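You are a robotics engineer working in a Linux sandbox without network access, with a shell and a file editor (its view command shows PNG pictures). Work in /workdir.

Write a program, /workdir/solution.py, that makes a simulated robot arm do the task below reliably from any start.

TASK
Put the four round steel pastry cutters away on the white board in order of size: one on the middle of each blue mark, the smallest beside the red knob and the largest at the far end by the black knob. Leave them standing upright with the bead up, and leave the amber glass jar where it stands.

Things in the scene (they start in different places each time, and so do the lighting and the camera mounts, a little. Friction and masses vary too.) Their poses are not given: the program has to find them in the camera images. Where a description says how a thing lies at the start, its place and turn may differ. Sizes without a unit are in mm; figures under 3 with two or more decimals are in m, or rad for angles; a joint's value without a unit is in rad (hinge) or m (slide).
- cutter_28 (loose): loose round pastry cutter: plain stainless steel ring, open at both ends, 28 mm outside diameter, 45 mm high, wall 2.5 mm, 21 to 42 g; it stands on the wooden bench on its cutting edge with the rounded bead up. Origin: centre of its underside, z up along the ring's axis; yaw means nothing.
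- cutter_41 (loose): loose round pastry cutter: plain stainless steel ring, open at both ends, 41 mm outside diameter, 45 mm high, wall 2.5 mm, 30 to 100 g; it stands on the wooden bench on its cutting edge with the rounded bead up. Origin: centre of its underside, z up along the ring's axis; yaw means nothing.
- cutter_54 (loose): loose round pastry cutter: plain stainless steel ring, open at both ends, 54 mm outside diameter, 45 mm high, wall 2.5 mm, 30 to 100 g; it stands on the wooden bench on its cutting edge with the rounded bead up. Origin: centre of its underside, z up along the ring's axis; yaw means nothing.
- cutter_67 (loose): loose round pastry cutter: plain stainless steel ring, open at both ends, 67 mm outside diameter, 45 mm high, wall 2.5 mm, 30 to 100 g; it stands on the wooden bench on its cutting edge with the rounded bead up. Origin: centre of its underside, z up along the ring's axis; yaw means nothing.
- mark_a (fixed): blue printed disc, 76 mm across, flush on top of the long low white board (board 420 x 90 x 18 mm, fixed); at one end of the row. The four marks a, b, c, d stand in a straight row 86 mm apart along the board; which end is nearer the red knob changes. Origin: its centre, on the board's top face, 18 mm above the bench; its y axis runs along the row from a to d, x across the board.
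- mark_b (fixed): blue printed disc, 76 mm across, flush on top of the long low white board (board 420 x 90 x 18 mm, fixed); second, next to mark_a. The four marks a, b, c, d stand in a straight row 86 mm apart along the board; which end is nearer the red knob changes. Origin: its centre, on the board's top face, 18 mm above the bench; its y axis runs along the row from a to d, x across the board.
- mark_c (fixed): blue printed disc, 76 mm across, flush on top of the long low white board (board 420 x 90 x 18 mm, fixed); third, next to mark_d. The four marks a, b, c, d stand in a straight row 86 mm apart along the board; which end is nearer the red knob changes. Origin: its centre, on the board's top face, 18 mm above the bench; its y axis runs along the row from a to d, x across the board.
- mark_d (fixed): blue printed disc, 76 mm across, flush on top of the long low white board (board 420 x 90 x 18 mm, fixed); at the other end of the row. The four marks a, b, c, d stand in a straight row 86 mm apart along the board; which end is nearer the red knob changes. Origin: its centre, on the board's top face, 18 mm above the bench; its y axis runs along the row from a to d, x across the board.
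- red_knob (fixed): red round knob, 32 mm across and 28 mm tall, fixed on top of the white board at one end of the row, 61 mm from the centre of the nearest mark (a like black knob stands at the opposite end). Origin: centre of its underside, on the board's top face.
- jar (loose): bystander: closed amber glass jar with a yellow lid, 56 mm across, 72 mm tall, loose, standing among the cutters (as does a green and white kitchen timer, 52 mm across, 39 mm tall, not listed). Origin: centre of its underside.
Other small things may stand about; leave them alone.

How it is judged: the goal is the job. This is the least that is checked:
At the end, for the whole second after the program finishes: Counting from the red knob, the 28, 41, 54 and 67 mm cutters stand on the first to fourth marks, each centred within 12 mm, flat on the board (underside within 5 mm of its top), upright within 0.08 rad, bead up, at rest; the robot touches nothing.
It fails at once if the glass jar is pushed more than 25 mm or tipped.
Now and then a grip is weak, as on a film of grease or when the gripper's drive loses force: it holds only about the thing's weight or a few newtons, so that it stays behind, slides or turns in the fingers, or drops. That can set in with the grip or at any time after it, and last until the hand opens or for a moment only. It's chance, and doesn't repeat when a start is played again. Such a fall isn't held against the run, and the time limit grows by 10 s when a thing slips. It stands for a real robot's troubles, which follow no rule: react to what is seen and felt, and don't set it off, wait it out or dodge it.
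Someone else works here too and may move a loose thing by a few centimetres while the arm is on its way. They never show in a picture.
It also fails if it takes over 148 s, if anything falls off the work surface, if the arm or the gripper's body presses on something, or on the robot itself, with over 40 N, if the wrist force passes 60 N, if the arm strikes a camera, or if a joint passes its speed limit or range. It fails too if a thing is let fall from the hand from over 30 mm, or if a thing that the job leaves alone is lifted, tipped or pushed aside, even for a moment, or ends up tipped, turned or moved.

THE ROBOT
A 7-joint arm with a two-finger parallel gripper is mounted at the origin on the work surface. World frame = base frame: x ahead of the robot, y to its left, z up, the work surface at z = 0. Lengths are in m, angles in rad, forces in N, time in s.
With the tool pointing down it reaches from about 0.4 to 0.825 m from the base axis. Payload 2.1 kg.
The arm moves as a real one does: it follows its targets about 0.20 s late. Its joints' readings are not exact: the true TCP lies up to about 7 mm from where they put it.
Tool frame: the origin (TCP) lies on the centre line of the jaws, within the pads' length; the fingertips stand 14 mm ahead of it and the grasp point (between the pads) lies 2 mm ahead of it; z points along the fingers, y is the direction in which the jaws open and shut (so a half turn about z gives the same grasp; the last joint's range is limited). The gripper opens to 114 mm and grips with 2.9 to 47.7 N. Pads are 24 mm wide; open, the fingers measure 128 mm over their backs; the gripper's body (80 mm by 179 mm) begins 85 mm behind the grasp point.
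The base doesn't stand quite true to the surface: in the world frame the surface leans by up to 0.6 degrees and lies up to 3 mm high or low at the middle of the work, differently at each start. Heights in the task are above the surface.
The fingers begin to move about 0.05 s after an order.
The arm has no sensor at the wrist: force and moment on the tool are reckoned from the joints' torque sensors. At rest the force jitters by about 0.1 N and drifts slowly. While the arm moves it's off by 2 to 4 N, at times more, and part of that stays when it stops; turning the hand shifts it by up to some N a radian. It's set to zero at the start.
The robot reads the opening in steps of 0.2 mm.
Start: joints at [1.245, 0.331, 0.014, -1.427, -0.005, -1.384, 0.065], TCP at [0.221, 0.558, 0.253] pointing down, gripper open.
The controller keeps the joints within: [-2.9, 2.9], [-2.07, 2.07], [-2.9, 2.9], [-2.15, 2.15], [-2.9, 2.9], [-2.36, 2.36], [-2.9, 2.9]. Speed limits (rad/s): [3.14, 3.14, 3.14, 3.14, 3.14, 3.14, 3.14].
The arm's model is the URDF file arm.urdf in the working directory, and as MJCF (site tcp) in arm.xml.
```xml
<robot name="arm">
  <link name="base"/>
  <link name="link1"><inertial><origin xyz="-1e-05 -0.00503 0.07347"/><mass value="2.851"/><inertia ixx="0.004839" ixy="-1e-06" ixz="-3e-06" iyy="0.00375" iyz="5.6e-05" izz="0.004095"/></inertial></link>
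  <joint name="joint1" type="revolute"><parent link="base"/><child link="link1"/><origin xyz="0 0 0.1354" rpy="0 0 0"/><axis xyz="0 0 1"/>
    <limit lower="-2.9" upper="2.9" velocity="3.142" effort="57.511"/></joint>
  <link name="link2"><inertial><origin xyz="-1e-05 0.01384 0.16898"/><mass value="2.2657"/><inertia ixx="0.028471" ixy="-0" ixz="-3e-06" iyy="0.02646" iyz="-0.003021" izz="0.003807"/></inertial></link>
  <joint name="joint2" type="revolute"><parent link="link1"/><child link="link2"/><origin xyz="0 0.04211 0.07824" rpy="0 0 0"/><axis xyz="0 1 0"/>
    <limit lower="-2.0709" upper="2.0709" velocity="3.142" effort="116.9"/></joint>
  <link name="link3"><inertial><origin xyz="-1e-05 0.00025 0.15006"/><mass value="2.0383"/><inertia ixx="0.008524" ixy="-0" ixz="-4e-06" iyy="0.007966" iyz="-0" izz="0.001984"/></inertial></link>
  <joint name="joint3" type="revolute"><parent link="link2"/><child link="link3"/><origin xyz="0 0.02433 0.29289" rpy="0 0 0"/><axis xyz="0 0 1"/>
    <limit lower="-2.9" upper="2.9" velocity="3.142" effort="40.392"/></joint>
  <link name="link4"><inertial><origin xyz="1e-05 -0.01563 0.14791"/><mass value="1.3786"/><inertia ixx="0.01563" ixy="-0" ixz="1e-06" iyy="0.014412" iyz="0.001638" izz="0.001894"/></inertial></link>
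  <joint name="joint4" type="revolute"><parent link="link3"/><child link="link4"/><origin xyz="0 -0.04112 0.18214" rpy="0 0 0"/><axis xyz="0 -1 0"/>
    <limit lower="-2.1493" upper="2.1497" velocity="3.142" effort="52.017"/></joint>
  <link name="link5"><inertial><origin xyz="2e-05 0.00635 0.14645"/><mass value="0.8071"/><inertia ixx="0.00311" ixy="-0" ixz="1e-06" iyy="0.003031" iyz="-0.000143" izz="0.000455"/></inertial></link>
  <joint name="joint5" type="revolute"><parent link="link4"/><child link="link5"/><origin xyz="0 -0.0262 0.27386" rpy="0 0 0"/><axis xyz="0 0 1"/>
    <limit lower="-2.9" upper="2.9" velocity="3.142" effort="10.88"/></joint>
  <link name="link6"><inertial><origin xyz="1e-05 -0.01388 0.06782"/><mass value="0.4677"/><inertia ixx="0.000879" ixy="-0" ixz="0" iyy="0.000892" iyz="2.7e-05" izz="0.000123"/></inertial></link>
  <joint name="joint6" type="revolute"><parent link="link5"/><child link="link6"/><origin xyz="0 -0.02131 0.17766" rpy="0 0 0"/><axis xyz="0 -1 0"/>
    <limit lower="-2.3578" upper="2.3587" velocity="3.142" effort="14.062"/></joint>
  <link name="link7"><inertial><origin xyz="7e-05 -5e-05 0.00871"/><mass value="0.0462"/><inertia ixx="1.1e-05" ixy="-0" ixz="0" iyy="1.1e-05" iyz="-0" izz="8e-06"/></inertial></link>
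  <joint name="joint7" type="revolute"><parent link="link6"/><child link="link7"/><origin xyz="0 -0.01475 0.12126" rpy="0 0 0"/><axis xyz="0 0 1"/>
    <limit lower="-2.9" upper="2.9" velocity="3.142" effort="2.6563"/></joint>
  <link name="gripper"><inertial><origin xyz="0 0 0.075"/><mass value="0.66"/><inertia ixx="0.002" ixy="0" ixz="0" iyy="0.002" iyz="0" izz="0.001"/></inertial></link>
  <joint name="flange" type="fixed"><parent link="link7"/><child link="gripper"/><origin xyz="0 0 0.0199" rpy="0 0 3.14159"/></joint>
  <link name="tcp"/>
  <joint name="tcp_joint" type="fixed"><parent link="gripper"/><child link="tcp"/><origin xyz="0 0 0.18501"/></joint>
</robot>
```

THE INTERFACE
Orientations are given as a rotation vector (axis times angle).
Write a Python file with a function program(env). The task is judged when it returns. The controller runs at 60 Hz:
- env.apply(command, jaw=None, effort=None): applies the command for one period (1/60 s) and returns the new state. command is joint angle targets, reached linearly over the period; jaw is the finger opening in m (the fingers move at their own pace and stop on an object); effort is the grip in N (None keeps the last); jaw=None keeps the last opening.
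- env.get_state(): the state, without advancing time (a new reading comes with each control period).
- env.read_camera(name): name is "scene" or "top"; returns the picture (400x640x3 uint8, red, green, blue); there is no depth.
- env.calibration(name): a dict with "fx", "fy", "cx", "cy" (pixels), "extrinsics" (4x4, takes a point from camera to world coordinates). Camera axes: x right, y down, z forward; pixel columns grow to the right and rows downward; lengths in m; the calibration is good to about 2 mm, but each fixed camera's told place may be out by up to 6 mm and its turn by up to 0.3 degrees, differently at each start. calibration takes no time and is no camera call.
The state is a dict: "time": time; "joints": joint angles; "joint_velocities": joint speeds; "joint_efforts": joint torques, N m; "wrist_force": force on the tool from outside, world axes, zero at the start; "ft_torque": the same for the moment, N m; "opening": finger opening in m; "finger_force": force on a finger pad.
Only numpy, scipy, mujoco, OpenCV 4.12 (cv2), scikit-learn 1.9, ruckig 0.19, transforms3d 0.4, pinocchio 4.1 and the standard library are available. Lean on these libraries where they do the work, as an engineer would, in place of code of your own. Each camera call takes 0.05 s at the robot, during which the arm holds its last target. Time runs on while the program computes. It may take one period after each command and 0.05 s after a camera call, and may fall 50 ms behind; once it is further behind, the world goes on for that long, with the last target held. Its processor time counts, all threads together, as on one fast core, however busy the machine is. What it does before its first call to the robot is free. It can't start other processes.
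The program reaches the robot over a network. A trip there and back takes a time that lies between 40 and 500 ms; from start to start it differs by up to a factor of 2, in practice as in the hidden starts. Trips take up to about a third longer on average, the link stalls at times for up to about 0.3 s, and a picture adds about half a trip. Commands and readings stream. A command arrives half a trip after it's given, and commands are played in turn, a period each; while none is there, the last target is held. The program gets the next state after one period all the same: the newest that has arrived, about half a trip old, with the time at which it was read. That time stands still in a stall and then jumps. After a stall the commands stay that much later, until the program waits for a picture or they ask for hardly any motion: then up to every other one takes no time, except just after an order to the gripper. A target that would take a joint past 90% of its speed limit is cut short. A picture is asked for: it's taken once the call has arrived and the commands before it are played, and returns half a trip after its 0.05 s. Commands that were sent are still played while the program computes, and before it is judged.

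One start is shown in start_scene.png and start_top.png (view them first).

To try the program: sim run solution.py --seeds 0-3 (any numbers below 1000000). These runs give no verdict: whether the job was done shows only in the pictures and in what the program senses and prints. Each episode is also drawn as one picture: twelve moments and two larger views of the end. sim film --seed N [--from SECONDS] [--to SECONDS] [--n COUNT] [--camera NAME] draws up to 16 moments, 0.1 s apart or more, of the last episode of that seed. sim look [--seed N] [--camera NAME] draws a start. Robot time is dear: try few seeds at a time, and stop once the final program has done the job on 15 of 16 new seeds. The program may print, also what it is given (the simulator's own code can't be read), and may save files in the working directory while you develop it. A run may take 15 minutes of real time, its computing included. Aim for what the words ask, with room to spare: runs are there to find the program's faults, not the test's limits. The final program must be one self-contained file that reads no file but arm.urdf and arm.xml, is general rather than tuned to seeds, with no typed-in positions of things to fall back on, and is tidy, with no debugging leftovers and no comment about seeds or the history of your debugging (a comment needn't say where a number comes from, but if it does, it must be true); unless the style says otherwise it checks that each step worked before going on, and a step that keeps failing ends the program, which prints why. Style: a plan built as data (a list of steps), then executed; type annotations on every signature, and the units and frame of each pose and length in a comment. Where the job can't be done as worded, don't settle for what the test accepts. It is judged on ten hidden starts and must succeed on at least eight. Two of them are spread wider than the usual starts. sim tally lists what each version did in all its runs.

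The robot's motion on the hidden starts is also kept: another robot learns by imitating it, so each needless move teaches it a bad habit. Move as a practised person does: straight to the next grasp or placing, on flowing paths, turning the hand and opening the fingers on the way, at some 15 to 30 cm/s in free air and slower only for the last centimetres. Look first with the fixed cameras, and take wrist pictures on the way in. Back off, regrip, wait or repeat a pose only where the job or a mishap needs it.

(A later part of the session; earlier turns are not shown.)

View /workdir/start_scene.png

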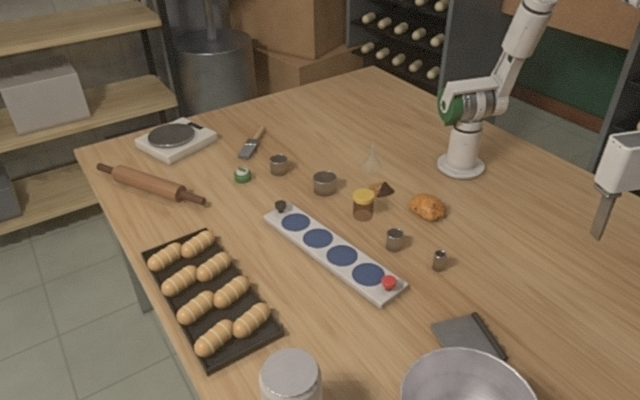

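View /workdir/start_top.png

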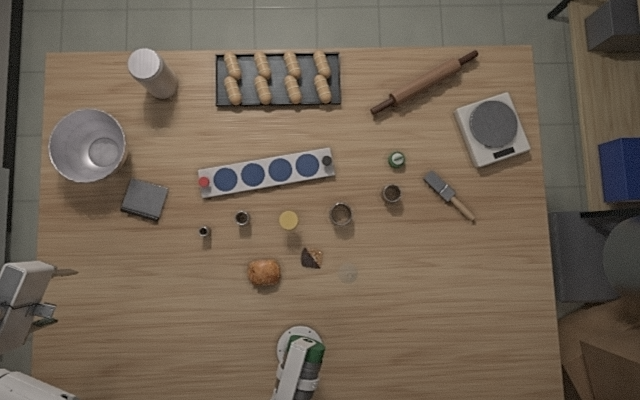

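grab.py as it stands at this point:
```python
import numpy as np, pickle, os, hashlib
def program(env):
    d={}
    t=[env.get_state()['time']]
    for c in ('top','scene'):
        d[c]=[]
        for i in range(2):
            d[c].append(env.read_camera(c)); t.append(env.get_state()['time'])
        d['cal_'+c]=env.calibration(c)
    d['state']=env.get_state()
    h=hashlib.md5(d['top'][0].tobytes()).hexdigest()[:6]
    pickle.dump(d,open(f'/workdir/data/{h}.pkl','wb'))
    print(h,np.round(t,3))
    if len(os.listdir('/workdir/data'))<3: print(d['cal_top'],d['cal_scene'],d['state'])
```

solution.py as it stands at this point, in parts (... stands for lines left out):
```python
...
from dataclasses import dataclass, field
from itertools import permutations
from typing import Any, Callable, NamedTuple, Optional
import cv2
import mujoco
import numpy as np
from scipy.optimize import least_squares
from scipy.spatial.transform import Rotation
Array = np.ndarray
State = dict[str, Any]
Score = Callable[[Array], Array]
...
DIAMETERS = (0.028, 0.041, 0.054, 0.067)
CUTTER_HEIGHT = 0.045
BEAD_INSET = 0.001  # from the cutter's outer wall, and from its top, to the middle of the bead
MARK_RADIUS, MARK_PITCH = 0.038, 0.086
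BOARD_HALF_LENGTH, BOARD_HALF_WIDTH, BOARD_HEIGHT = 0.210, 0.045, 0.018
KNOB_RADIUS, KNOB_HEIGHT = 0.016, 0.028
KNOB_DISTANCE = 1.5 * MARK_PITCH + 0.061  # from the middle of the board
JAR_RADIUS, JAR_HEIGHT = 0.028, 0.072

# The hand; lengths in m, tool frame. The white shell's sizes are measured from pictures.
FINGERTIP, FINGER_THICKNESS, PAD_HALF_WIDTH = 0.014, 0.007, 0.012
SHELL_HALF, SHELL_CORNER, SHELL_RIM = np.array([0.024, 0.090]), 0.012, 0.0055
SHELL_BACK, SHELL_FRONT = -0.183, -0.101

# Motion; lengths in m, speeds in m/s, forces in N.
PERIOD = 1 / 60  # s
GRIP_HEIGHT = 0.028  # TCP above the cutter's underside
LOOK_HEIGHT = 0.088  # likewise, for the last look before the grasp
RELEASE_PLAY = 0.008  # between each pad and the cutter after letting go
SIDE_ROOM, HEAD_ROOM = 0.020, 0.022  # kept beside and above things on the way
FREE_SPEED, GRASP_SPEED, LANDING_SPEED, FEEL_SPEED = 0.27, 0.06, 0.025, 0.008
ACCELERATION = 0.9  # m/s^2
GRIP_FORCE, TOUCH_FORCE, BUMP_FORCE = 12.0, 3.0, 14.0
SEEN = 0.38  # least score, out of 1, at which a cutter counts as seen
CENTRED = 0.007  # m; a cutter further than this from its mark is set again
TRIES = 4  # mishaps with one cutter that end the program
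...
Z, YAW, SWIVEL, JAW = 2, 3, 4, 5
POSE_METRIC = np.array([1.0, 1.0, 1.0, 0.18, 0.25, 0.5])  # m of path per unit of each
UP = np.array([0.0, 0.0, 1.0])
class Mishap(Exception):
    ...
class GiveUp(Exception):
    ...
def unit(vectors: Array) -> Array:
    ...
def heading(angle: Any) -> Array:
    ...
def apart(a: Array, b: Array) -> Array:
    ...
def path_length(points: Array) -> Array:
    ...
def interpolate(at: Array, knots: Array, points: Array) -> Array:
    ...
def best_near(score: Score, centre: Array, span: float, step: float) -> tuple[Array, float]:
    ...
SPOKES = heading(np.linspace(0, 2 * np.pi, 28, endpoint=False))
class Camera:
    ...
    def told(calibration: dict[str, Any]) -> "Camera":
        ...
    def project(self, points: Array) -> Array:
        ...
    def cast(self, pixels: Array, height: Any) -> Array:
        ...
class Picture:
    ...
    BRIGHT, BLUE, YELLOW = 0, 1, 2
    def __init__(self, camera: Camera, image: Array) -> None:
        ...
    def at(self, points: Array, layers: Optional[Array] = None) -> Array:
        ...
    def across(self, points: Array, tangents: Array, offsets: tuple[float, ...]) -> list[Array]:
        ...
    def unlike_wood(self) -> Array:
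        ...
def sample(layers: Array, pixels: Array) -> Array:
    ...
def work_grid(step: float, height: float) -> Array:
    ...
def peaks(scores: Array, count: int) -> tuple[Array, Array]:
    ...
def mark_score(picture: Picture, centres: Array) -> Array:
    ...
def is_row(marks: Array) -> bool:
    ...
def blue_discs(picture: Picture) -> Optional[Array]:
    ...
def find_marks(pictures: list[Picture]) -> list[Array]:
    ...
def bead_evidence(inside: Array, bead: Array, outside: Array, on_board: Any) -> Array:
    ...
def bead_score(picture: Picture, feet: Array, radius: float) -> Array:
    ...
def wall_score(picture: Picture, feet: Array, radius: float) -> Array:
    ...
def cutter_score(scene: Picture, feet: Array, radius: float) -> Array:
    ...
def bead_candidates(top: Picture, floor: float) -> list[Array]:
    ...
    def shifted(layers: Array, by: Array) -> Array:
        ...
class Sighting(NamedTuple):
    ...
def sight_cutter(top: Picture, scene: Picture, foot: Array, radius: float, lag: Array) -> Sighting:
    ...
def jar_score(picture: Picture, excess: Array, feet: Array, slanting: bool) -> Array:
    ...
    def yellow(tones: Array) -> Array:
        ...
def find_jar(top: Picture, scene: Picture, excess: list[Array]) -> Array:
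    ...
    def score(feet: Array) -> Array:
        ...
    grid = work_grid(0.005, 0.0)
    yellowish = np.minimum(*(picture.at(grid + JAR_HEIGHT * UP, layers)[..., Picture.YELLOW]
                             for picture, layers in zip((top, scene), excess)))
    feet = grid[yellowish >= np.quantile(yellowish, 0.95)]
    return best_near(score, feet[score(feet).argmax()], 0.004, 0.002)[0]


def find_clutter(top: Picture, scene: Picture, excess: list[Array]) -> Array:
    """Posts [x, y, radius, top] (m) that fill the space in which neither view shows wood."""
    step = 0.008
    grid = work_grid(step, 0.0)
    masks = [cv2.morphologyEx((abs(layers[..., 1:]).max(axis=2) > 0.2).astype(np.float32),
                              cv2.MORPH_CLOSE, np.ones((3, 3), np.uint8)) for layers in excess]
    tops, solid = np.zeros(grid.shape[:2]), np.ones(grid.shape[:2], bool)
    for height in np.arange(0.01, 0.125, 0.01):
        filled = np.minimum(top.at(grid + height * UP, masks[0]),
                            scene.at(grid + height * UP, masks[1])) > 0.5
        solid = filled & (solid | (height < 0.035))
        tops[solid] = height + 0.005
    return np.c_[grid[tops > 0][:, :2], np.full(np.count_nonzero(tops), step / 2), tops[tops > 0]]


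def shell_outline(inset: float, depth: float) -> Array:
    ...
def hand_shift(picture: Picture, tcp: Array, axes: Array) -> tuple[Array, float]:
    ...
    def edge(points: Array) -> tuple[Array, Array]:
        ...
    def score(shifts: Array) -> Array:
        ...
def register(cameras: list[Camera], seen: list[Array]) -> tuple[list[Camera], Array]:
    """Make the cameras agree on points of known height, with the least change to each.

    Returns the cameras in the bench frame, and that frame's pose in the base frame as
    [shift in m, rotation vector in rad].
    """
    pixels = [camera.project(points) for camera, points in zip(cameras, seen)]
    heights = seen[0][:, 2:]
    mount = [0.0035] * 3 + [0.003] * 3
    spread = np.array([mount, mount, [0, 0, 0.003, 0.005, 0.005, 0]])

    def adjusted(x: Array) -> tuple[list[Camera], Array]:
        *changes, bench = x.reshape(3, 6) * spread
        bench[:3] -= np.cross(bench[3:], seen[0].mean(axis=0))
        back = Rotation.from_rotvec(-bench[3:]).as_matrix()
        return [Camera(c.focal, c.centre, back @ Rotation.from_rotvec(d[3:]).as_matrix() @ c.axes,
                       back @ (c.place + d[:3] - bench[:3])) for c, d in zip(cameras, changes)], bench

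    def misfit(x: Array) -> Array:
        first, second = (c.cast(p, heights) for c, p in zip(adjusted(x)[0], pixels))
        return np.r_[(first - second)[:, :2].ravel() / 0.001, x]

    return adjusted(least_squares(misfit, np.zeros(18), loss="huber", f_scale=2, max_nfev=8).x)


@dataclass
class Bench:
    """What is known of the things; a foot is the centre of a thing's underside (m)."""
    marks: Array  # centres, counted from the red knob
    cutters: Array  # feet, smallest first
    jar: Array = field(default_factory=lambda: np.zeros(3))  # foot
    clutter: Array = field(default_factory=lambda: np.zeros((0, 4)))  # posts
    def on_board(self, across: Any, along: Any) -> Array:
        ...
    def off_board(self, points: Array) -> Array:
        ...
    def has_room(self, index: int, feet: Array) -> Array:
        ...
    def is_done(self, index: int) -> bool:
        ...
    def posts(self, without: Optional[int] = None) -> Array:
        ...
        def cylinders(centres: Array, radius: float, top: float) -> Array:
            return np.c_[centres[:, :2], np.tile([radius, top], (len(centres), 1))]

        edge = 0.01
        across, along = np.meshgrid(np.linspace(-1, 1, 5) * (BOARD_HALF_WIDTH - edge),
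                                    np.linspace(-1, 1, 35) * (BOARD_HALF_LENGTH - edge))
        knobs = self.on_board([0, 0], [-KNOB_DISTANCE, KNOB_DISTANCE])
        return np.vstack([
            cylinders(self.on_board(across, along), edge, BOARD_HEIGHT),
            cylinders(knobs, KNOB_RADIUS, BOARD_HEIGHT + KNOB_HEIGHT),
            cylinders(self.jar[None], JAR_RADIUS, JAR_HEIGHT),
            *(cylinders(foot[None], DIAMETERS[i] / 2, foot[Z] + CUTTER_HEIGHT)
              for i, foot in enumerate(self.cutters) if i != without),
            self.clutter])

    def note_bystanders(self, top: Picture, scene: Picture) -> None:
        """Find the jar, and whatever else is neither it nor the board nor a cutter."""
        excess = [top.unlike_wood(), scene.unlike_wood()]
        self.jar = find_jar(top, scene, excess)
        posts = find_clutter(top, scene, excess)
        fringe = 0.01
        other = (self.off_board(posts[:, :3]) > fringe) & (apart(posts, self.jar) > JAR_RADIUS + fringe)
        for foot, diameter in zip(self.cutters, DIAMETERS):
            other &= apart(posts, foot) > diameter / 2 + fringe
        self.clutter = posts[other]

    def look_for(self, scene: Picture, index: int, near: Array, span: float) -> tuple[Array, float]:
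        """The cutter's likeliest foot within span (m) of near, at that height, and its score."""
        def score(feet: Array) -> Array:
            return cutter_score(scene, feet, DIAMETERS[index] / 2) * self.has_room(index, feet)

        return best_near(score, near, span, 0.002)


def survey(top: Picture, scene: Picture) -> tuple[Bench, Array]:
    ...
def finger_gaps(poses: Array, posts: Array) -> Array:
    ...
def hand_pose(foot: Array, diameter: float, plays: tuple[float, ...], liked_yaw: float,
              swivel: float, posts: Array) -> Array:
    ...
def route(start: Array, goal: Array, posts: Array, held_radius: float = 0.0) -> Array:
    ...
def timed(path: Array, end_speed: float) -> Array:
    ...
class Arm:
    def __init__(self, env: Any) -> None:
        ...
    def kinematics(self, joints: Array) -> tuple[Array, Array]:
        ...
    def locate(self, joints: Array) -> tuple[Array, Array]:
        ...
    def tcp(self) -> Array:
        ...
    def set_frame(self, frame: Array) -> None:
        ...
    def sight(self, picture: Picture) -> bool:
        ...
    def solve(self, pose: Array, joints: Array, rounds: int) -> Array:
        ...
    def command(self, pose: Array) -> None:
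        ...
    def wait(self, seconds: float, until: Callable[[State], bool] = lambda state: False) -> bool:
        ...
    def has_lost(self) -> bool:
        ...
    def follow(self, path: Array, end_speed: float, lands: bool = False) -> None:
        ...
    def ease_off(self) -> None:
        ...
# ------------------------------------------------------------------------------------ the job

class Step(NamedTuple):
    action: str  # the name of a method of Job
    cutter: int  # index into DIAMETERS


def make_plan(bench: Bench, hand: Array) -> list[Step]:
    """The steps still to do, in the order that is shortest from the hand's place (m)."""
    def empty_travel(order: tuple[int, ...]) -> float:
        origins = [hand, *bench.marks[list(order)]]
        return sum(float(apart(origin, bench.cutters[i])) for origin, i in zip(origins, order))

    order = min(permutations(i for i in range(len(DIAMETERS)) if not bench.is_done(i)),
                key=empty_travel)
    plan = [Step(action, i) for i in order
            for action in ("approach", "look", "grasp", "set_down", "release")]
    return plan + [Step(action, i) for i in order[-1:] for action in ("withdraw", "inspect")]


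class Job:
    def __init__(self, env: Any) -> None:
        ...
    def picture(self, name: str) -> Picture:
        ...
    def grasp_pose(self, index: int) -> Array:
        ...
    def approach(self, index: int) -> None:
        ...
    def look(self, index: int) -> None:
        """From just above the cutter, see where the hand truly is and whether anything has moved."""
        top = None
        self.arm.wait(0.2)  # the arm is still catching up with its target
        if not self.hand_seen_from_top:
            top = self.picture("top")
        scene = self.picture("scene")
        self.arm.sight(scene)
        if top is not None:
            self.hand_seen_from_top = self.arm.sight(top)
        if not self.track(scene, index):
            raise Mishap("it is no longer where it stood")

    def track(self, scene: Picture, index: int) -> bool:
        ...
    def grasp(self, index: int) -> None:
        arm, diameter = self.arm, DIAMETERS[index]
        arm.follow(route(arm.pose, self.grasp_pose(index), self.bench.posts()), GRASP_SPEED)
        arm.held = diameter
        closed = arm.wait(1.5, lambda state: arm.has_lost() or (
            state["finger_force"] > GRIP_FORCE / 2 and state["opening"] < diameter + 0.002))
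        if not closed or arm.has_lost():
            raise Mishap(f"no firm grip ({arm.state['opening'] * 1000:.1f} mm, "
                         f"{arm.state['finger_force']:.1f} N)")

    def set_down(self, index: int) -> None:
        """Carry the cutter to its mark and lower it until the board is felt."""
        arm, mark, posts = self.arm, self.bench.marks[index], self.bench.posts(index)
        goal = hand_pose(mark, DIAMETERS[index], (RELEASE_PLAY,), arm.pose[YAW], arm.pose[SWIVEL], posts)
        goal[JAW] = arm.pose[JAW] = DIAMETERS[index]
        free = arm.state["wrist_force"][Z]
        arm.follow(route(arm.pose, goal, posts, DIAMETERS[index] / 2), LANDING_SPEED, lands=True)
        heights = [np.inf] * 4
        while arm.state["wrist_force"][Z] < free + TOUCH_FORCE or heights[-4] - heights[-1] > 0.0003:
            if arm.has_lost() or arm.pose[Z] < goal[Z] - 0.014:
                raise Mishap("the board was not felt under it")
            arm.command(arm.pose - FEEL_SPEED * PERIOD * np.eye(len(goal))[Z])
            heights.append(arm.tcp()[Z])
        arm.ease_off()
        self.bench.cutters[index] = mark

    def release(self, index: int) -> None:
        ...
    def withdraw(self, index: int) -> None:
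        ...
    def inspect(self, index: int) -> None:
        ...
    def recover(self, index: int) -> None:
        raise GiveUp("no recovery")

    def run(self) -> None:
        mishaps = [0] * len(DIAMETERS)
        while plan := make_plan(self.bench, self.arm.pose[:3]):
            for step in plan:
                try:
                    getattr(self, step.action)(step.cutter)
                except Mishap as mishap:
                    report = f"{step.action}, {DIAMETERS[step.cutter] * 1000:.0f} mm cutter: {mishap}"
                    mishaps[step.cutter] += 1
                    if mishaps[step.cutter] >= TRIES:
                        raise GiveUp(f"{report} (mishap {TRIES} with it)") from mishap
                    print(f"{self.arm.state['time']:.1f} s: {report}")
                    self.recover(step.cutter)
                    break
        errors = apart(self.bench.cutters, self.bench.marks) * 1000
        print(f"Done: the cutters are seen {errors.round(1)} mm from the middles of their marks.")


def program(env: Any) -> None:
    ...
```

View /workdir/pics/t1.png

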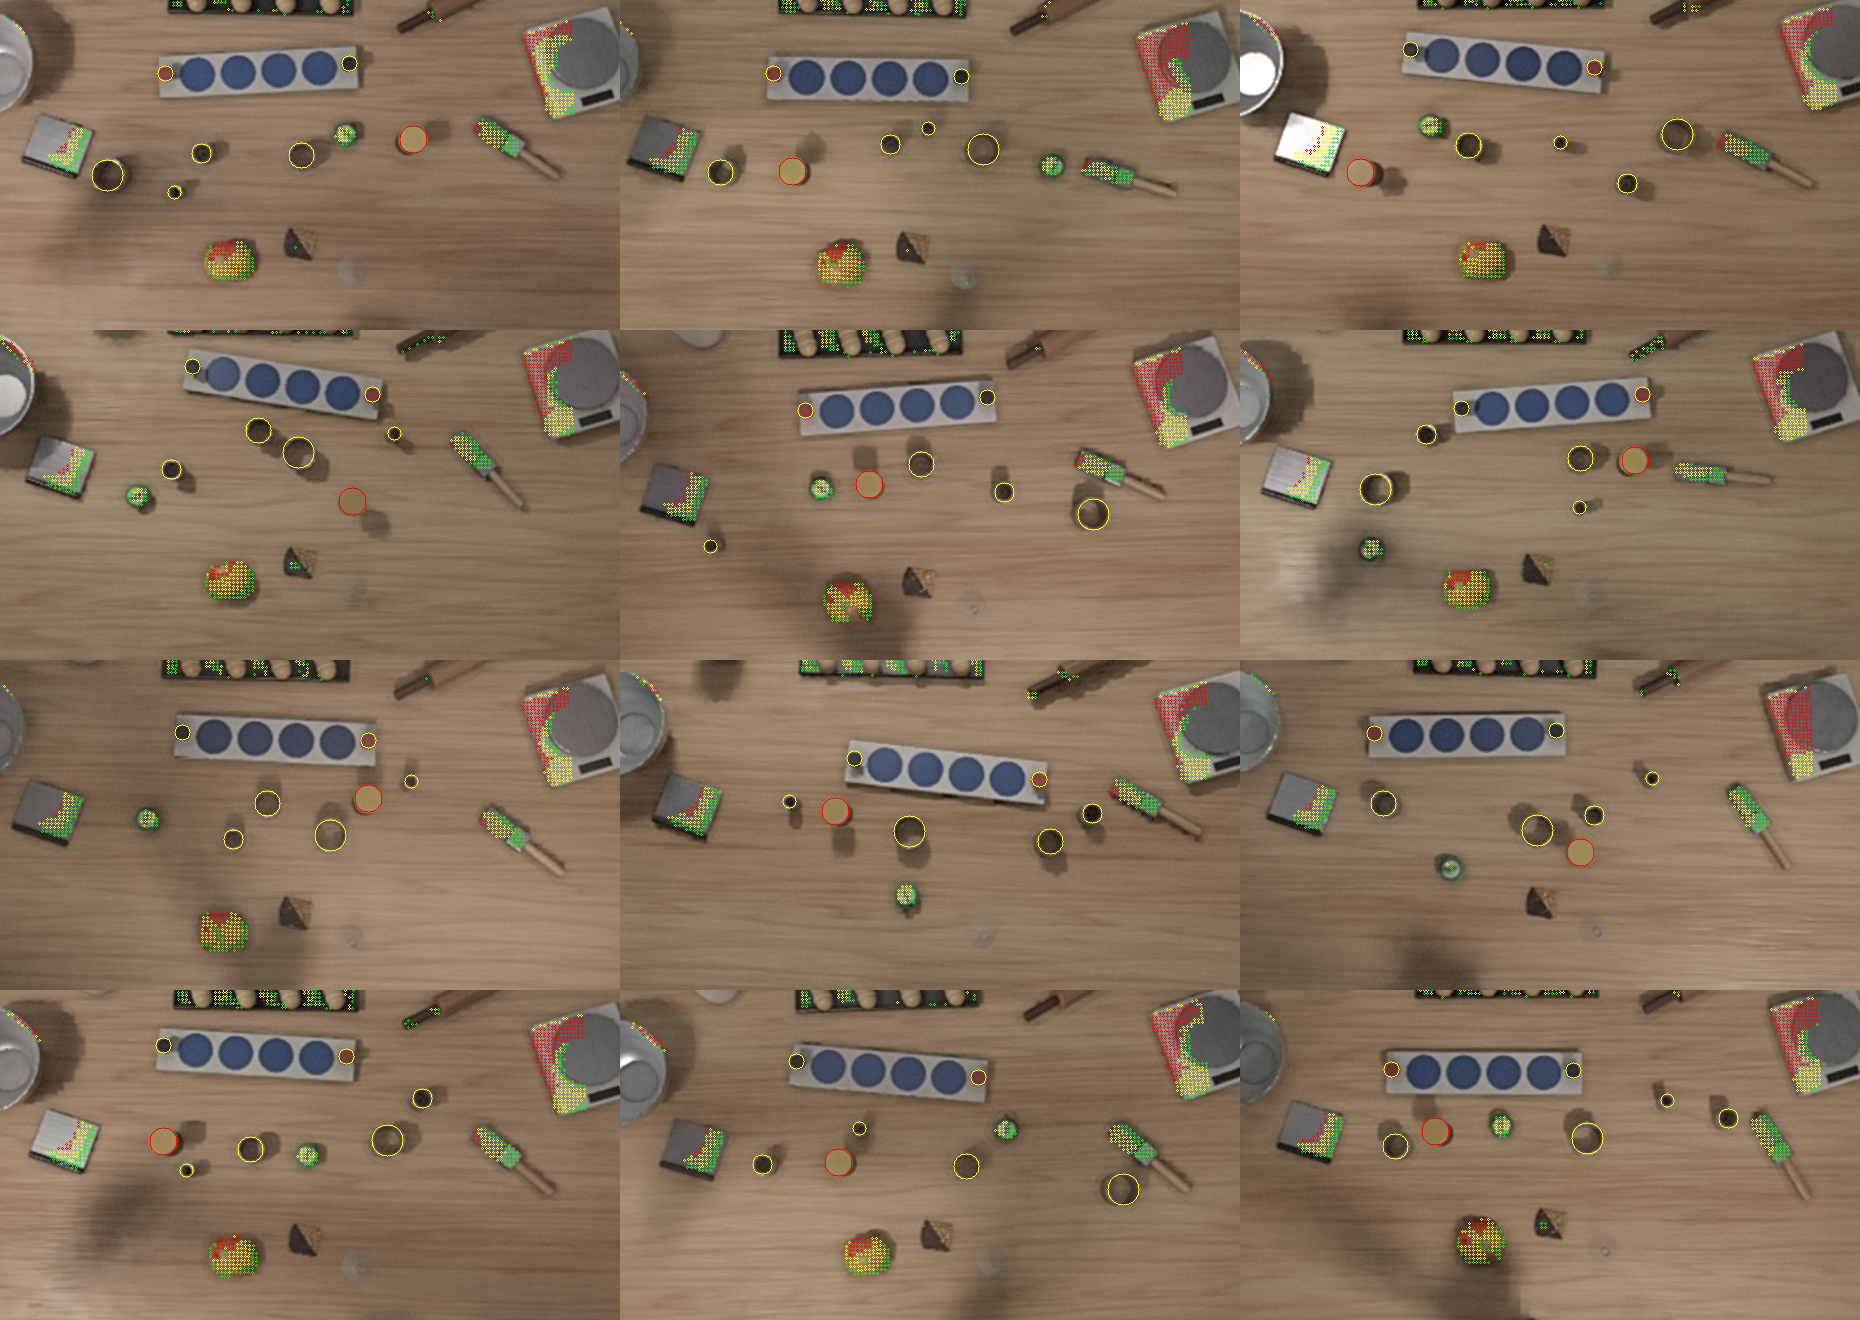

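```bash
cd /workdir; cat > p1.py <<'E'
s=open('solution.py').read()
def R(a,b):
    global s
    assert s.count(a)==1,(s.count(a),a); s=s.replace(a,b)
R("JAR_RADIUS, JAR_HEIGHT = 0.028, 0.072\n","JAR_RADIUS, JAR_HEIGHT = 0.028, 0.072\nTIMER_RADIUS, TIMER_HEIGHT = 0.026, 0.039\n")
R("GRIP_HEIGHT = 0.028","GRIP_HEIGHT = 0.030")
R('''def find_clutter(''','''def find_timer(top: Picture) -> Array:
    """The timer's foot, from the green ring that it shows from above."""
    def green(points: Array) -> Array:
        tones = top.at(points + TIMER_HEIGHT / 2 * UP)
        return tones[..., Picture.YELLOW] + np.minimum(tones[..., Picture.BLUE], 0)

    def score(feet: Array) -> Array:
        ring, around = (green(feet[:, None] + SPOKES * (TIMER_RADIUS + side)) for side in (-0.005, 0.01))
        return (ring - np.maximum(around, 0)).mean(axis=1)

    grid = work_grid(0.004, 0.0)
    greenish = cv2.blur(green(grid), (11, 11))
    feet = grid[greenish >= np.quantile(greenish, 0.9)]
    return feet[score(feet).argmax()]


def find_again(before: Picture, now: Picture, middle: Array, size: float) -> Optional[Array]:
    """How far (m) the thing about middle, of that half size (m), has moved; None if hidden."""
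    camera = now.camera
    pixel = camera.project(middle)
    scale = camera.focal[0] / np.linalg.norm(middle - camera.place)
    patch, window = (cv2.getRectSubPix(picture.rgb, (2 * round(half * scale) + 1,) * 2, tuple(pixel))
                     for picture, half in ((before, size), (now, size + 0.055)))
    match = cv2.matchTemplate(window, patch, cv2.TM_CCOEFF_NORMED)
    _, likeness, _, corner = cv2.minMaxLoc(match)
    shift = np.array(corner) - len(match) // 2
    return camera.cast(pixel + shift, middle[Z]) - middle if likeness > 0.88 else None


def find_clutter(''')
R('''    clutter: Array = field''','''    timer: Array = field(default_factory=lambda: np.zeros(3))  # foot
    clutter: Array = field''')
R('''  # posts

''','''  # posts
    reference: Optional[Picture] = None  # a scene picture with the arm out of the way
    then: Array = field(default_factory=lambda: np.zeros((0, 3)))  # the loose things' feet in it

''')
R('''JAR_RADIUS, JAR_HEIGHT),
''','''JAR_RADIUS, JAR_HEIGHT),
            cylinders(self.timer[None], TIMER_RADIUS + 0.002, TIMER_HEIGHT),
''')
a=s.index("    def note_bystanders"); b=s.index("    def look_for")
s=s[:a]+'''    def loose(self) -> list[tuple[Array, float, float]]:
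        """The foot, radius (m) and height (m) of each cutter, the jar and the timer."""
        return [*((foot, d / 2, CUTTER_HEIGHT) for foot, d in zip(self.cutters, DIAMETERS)),
                (self.jar, JAR_RADIUS, JAR_HEIGHT), (self.timer, TIMER_RADIUS, TIMER_HEIGHT)]

    def note_bystanders(self, top: Picture, scene: Picture) -> None:
        """Find the jar, the timer and whatever else stands about."""
        excess = [top.unlike_wood(), scene.unlike_wood()]
        self.jar, self.timer = find_jar(top, scene, excess), find_timer(top)
        posts, fringe = find_clutter(top, scene, excess), 0.01
        other = self.off_board(posts[:, :3]) > fringe
        for foot, radius, _ in self.loose():
            other &= apart(posts, foot) > radius + fringe
        self.clutter = posts[other]
        self.reference, self.then = scene, np.array([foot for foot, _, _ in self.loose()])

    def note_moves(self, scene: Picture) -> None:
        """Follow any loose thing that someone has moved from where it first stood."""
        for (foot, radius, height), then in zip(self.loose(), self.then):
            if np.array_equal(foot, then):
                move = find_again(self.reference, scene, foot + height / 2 * UP,
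                                  float(np.hypot(radius, height / 2)))
                if move is not None and np.linalg.norm(move) > 0.007:
                    foot[:2] += move[:2]

'''+s[b:]
R('''        if not self.track(scene, index):
            raise Mishap("it is no longer''','''        self.bench.note_moves(scene)
        if not self.track(scene, index):
            raise Mishap("it is no longer''')
R('''        while arm.state["wrist_force"][Z] < free + TOUCH_FORCE or heights[-4] - heights[-1] > 0.0003:
            if arm.has_lost() or arm.pose[Z] < goal[Z] - 0.014:
                raise Mishap("the board was not felt under it")
''','''        # In a weak grip the cutter slides up unfelt, so the depth is limited too.
        while arm.pose[Z] > goal[Z] - 0.009:
            if arm.has_lost():
                raise Mishap("it slipped from the fingers")
            if arm.state["wrist_force"][Z] > free + TOUCH_FORCE and heights[-4] - heights[-1] < 0.0003:
                break
''')
R('''def make_plan(bench: Bench, hand: Array) -> list[Step]:
    """The steps still to do, in the order that is shortest from the hand's place (m)."""''','''def make_plan(bench: Bench, hand: Array, held: Optional[int]) -> list[Step]:
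    """The steps still to do, in the order that is shortest from the hand's place (m)."""
    if held is not None:
        return [Step(action, held) for action in ("set_down", "release", "withdraw", "inspect")]
''')
R('''        raise GiveUp("no recovery")
''','''        """Get clear after a mishap and, unless the cutter is still in the hand, find it again."""
        arm, bench = self.arm, self.bench
        where = arm.tcp()
        if arm.has_lost():
            self.release(index)
        self.withdraw(index)
        if arm.held:
            return
        scene = self.picture("scene")
        foot, score = max((bench.look_for(scene, index, np.r_[where[:2], floor], 0.07)
                           for floor in (0.0, BOARD_HEIGHT)), key=lambda found: found[1])
        if score > SEEN + 0.05:
            bench.cutters[index] = foot
            if not bench.is_done(index):
                return
        self.search()

    def search(self) -> None:
        """Move the arm out of both cameras' way and find every cutter afresh."""
        bench = self.bench
        self.aside[SWIVEL:] = self.arm.pose[SWIVEL:]
        self.arm.follow(route(self.arm.pose, self.aside, bench.posts()), FREE_SPEED)
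        top, scene = self.picture("top"), self.picture("scene")
        for index, feet in enumerate(zip(bead_candidates(top, 0.0), bead_candidates(top, BOARD_HEIGHT))):
            feet = np.vstack([bench.cutters[index], *feet])
            sightings = [sight_cutter(top, scene, foot, DIAMETERS[index] / 2, np.zeros(3))
                         for foot in feet[bench.has_room(index, feet)]]
            best = max(sightings, key=lambda sighting: sighting.score)
            if best.score < SEEN:
                raise GiveUp(f"the {DIAMETERS[index] * 1000:.0f} mm cutter is not to be seen standing")
            bench.cutters[index] = (best.by_top + best.by_scene) / 2
''')
R('''        if not closed or arm.has_lost():
            raise Mishap(f"no firm grip ({arm.state['opening'] * 1000:.1f} mm, "
                         f"{arm.state['finger_force']:.1f} N)")''','''        if not closed or arm.has_lost():
            felt = f"{arm.state['opening'] * 1000:.1f} mm, {arm.state['finger_force']:.1f} N"
            self.release(index)
            raise Mishap(f"no firm grip ({felt})")''')
R("make_plan(self.bench, self.arm.pose[:3]):","make_plan(self.bench, self.arm.pose[:3],\n                                DIAMETERS.index(self.arm.held) if self.arm.held else None):")
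open('solution.py','w').write(s)
E
python3 p1.py
cat > rec.py <<'E'

import pickle,os,time as _t
_program=program
class Rec:
    def __init__(s,env): s.env=env; s.log=[]; s.pics=[]; s.tag=''; s.ev=[]
    def get_state(s): return s.env.get_state()
    def calibration(s,n): return s.env.calibration(n)
    def apply(s,q,jaw=None,effort=None):
        st=s.env.apply(q,jaw=jaw,effort=effort); s.log.append((s.tag,s.job.arm.pose.copy(),s.job.arm.tcp(),st)); return st
    def read_camera(s,n):
        im=s.env.read_camera(n); s.pics.append((s.tag,n,im,s.env.get_state())); return im
def program(env):
    r=Rec(env); np.set_printoptions(suppress=True,precision=1,linewidth=200); out=[]
    def wrap(n):
        f=getattr(Job,n)
        def g(self,*a):
            r.job=self; r.tag=f'{n}{a[0] if a and isinstance(a[0],int) else ""}'; out.append(('\n' if n=='approach' else '')+f"{r.tag}@{self.arm.state['time']:.1f}"); x=f(self,*a)
            if n=='set_down': out.append(f"dz{(self.arm.tcp()[2]-BOARD_HEIGHT-GRIP_HEIGHT)*1e3:.1f}")
            if n=='grasp': out.append(f"yaw{self.arm.pose[3]:.2f}")
            return x
        setattr(Job,n,g)
    for n in('approach','look','grasp','set_down','release','withdraw','inspect','recover','search'): wrap(n)
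    f0=Arm.sight
    def sight(self,p):
        a=self.tcp(); ok=f0(self,p); out.append(f'[{ok} {(self.tcp()-a)*1e3}]'); return ok
    Arm.sight=sight
    f1=Bench.look_for
    def lf(self,sc,i,near,span):
        f,k=f1(self,sc,i,near,span); out.append(f'<{i} {k:.2f} {(f-near)[:2]*1e3}>'); return f,k
    Bench.look_for=lf
    try:
        _program(r)
        if 'AFTER' in globals(): AFTER(r,out)
    finally:
        n=len([f for f in os.listdir('/workdir/data') if f[0]=='r']); print(f'r{n}',' '.join(out))
        j=getattr(r,'job',None)
        pickle.dump(dict(log=r.log,pics=r.pics,cal={c:env.calibration(c) for c in('top','scene')},cams=j and {k:vars(v) for k,v in j.cameras.items()},marks=j and j.bench.marks),open(f'/workdir/data/r{n}.pkl','wb'))
E
cat > after.py <<'E'
def AFTER(r,out):
    j=r.job; j.aside[SWIVEL:]=j.arm.pose[SWIVEL:]; j.arm.held=0; r.tag='after'
    j.arm.follow(route(j.arm.pose,j.aside,j.bench.posts()),.27); top=j.picture('top'); j.picture('scene')
    for i,m in enumerate(j.bench.marks):
        f,k=best_near(lambda f:bead_score(top,f,DIAMETERS[i]/2),m,.014,.0015); out.append(f'\nTOP {k:.2f} {(f-m)[:2]*1e3}'[i>0:])
E
cat solution.py rec.py after.py > dev.py; sim run dev.py --seeds 2-5
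```

```text
seed 2: ran (33.31 s, 0.78 s of it while the program computed)
  peaks (forces smoothed over 0.04 s; joint_speed as a share of its limit): {'wrist_N': 8.44, 'joint_speed': 0.22}; upsets: ['cutter_28 was moved 19 mm at 3.5 s']
  printed:
    27.6 s: inspect, 67 mm cutter: not every cutter is seen on the board
    Done: the cutters are seen [2.9 1.1 4.  2.6] mm from the middles of their marks.
    r0 
    approach2@0.4 look2@3.3 [True [-4.3  3.8 -0. ]] [True [2.2 2.6 1.9]] <2 0.53 [0.  0.4]> grasp2@4.0 yaw-0.66 set_down2@5.1 dz1.6 release2@7.3 
    approach1@7.5 look1@9.5 [True [ 0.6 -0.2  0. ]] <1 0.53 [0.  0.4]> grasp1@10.0 yaw-0.55 set_down1@11.2 dz1.6 release1@13.9 
    approach0@14.1 look0@15.5 [True [ 0.2 -0.1  0. ]] <0 0.69 [ 0.  -0.8]> grasp0@16.0 yaw-0.53 set_down0@17.2 dz1.2 release0@19.2 
    approach3@19.4 look3@21.1 [True [ 0.7  0.1 -0.4]] <3 0.47 [-0.4  0.8]> <3 0.47 [-0.4  0.8]> grasp3@21.6 yaw-0.44 set_down3@22.7 dz1.1 release3@26.4 withdraw3@26.6 inspect3@27.3 <0 0.16 [ 10. -10.]> <0 0.44 [36.  28.4]> <1 0.23 [7.2 9.6]> <1 0.35 [39.6 54.4]> recover3@27.6 withdraw3@27.6 <3 -0.00 [-72. -72.]> <3 0.58 [-3.6 -2. ]> search@27.9 
    TOP 0.75 [1.3 1.9] TOP 0.75 [0.1 0.7] TOP 0.75 [1.3 4. ] TOP 0.74 [-1.4 -0.2]
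seed 3: ran (37.82 s, 0.47 s of it while the program computed)
  peaks (forces smoothed over 0.04 s; joint_speed as a share of its limit): {'wrist_N': 9.71, 'joint_speed': 0.29}; upsets: ['cutter_28 was moved 25 mm at 6.6 s']
  printed:
    Done: the cutters are seen [1.8 3.2 1.7 1.6] mm from the middles of their marks.
    r1 
    approach1@0.5 look1@3.1 [True [-3.5  3.3  0.3]] [False [0. 0. 0.]] <1 0.59 [1.2 0. ]> grasp1@3.8 yaw-0.73 set_down1@5.1 dz2.1 release1@7.8 
    approach0@8.0 look0@9.7 [True [7.  4.9 4.1]] [True [-0.4 -3.  -0.9]] <0 0.73 [-1.2  2.8]> grasp0@10.4 yaw-0.44 set_down0@11.7 dz1.8 release0@13.8 
    approach3@14.1 look3@15.5 [True [-0.5  0.2  0.2]] <3 0.46 [ 0.4 -0.4]> <3 0.46 [ 0.4 -0.4]> grasp3@16.0 yaw-0.53 set_down3@17.2 dz2.7 release3@19.8 
    approach2@20.0 look2@21.4 [True [-0.4  0.1  0.1]] <2 0.59 [-0.8 -0.8]> grasp2@21.9 yaw-0.63 set_down2@23.1 dz1.9 release2@25.1 withdraw2@25.3 inspect2@26.1 <0 0.30 [10.  -5.6]> <0 0.46 [-2.  53.6]> <1 0.44 [0. 2.]> <1 0.44 [0. 2.]> <2 0.55 [0.4 2. ]> <3 0.57 [-1.2  0.4]> 
    approach0@26.4 look0@27.4 [True [ 0.4 -0.2  0.5]] <0 0.33 [0.8 4.8]> <0 0.62 [  0. -54.]> grasp0@27.9 yaw-0.39 set_down0@29.4 dz0.4 release0@30.9 withdraw0@31.1 inspect0@31.9 <0 0.58 [-1.6 -0.8]> <1 0.57 [ 2.8 -0.4]> <2 0.55 [ 0.8 -0.8]> <3 0.56 [-0.4 -0.4]> 
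    TOP 0.75 [-0.2 -0.8] TOP 0.74 [3.4 0.4] TOP 0.75 [3.1 1.3] TOP 0.74 [1.9 0.7]
seed 4: ran (36.11 s, 0.37 s of it while the program computed)
  peaks (forces smoothed over 0.04 s; joint_speed as a share of its limit): {'wrist_N': 12.86, 'joint_speed': 0.25}
  printed:
    Done: the cutters are seen [5.3 1.2 2.2 0. ] mm from the middles of their marks.
    r2 
    approach0@0.6 look0@2.6 [False [0. 0. 0.]] [True [-4.1  2.5  1.2]] <0 0.66 [-0.4  0. ]> grasp0@3.6 yaw-0.99 set_down0@4.8 dz1.3 release0@8.1 
    approach2@8.4 look2@10.0 [True [-1.6  1.1 -2.6]] <2 0.66 [ 0.  -0.4]> grasp2@10.6 yaw-0.55 set_down2@11.8 dz0.7 release2@14.1 
    approach3@14.3 look3@16.5 [True [4.2 0.2 0.2]] <3 0.60 [ 1.2 -1.2]> grasp3@17.1 yaw-0.48 set_down3@18.4 dz0.3 release3@21.8 
    approach1@22.1 look1@23.7 [True [-0.5  0.2 -0. ]] <1 0.63 [1.2 0.4]> grasp1@24.3 yaw-0.52 set_down1@25.6 dz-6.4 release1@29.3 withdraw1@29.6 inspect1@30.4 <0 0.61 [1.2 5.2]> <1 0.61 [-1.2  0. ]> <2 0.54 [2.  0.8]> <3 0.61 [0. 0.]> 
    TOP 0.75 [0.7 5.5] TOP 0.74 [-0.8  0.7] TOP 0.74 [3.7 1.9] TOP 0.73 [-0.2 -0.5]
seed 5: ran (38.23 s, 0.42 s of it while the program computed)
  peaks (forces smoothed over 0.04 s; joint_speed as a share of its limit): {'wrist_N': 10.77, 'joint_speed': 0.24}
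  printed:
    12.2 s: set_down, 41 mm cutter: it slipped from the fingers
    Done: the cutters are seen [0.9 3.8 1.6 2.9] mm from the middles of their marks.
    r3 
    approach3@0.5 look3@2.9 [True [-2.5  3.  -0.2]] [False [0. 0. 0.]] <3 0.55 [-0.4 -1.2]> grasp3@3.7 yaw-0.83 set_down3@4.9 dz1.3 release3@7.8 
    approach1@8.0 look1@9.4 [True [3.4 2.5 2.3]] [True [ 0.5 -1.9 -0.7]] <1 0.61 [-0.8 -1.2]> grasp1@10.1 yaw-0.65 set_down1@11.3 recover1@12.2 release1@12.2 withdraw1@12.6 <1 0.54 [-2.4  2.8]> <1 0.29 [ 70.4 -50. ]> 
    approach1@13.3 look1@14.0 [True [-0.9  0.5  0.2]] <1 0.58 [-1.6  0. ]> grasp1@14.5 yaw-0.65 set_down1@15.7 dz-7.1 release1@19.4 
    approach2@19.7 look2@21.0 [True [-0.3  0.1 -0. ]] <2 0.55 [-1.2  0. ]> grasp2@21.5 yaw-0.51 set_down2@22.7 dz1.5 release2@25.0 
    approach0@25.3 look0@26.9 [True [-0.1 -0.1  0.2]] <0 0.65 [-0.8  0. ]> grasp0@27.4 yaw-0.59 set_down0@28.6 dz2.1 release0@31.1 withdraw0@31.3 inspect0@32.1 <0 0.65 [0.8 0.4]> <1 0.61 [1.2 3.6]> <2 0.59 [-1.6  0.4]> <3 0.61 [0.8 2.8]> 
    TOP 0.75 [1.6 0.7] TOP 0.74 [2.2 3.7] TOP 0.72 [0.1 0.4] TOP 0.67 [2.8 3.1]
seed 2 drawn, picture: /workdir/pics/film_17_2.png
seed 3 drawn, picture: /workdir/pics/film_17_3.png
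seed 4 drawn, picture: /workdir/pics/film_17_4.png
seed 5 drawn, picture: /workdir/pics/film_17_5.png
4 run
```

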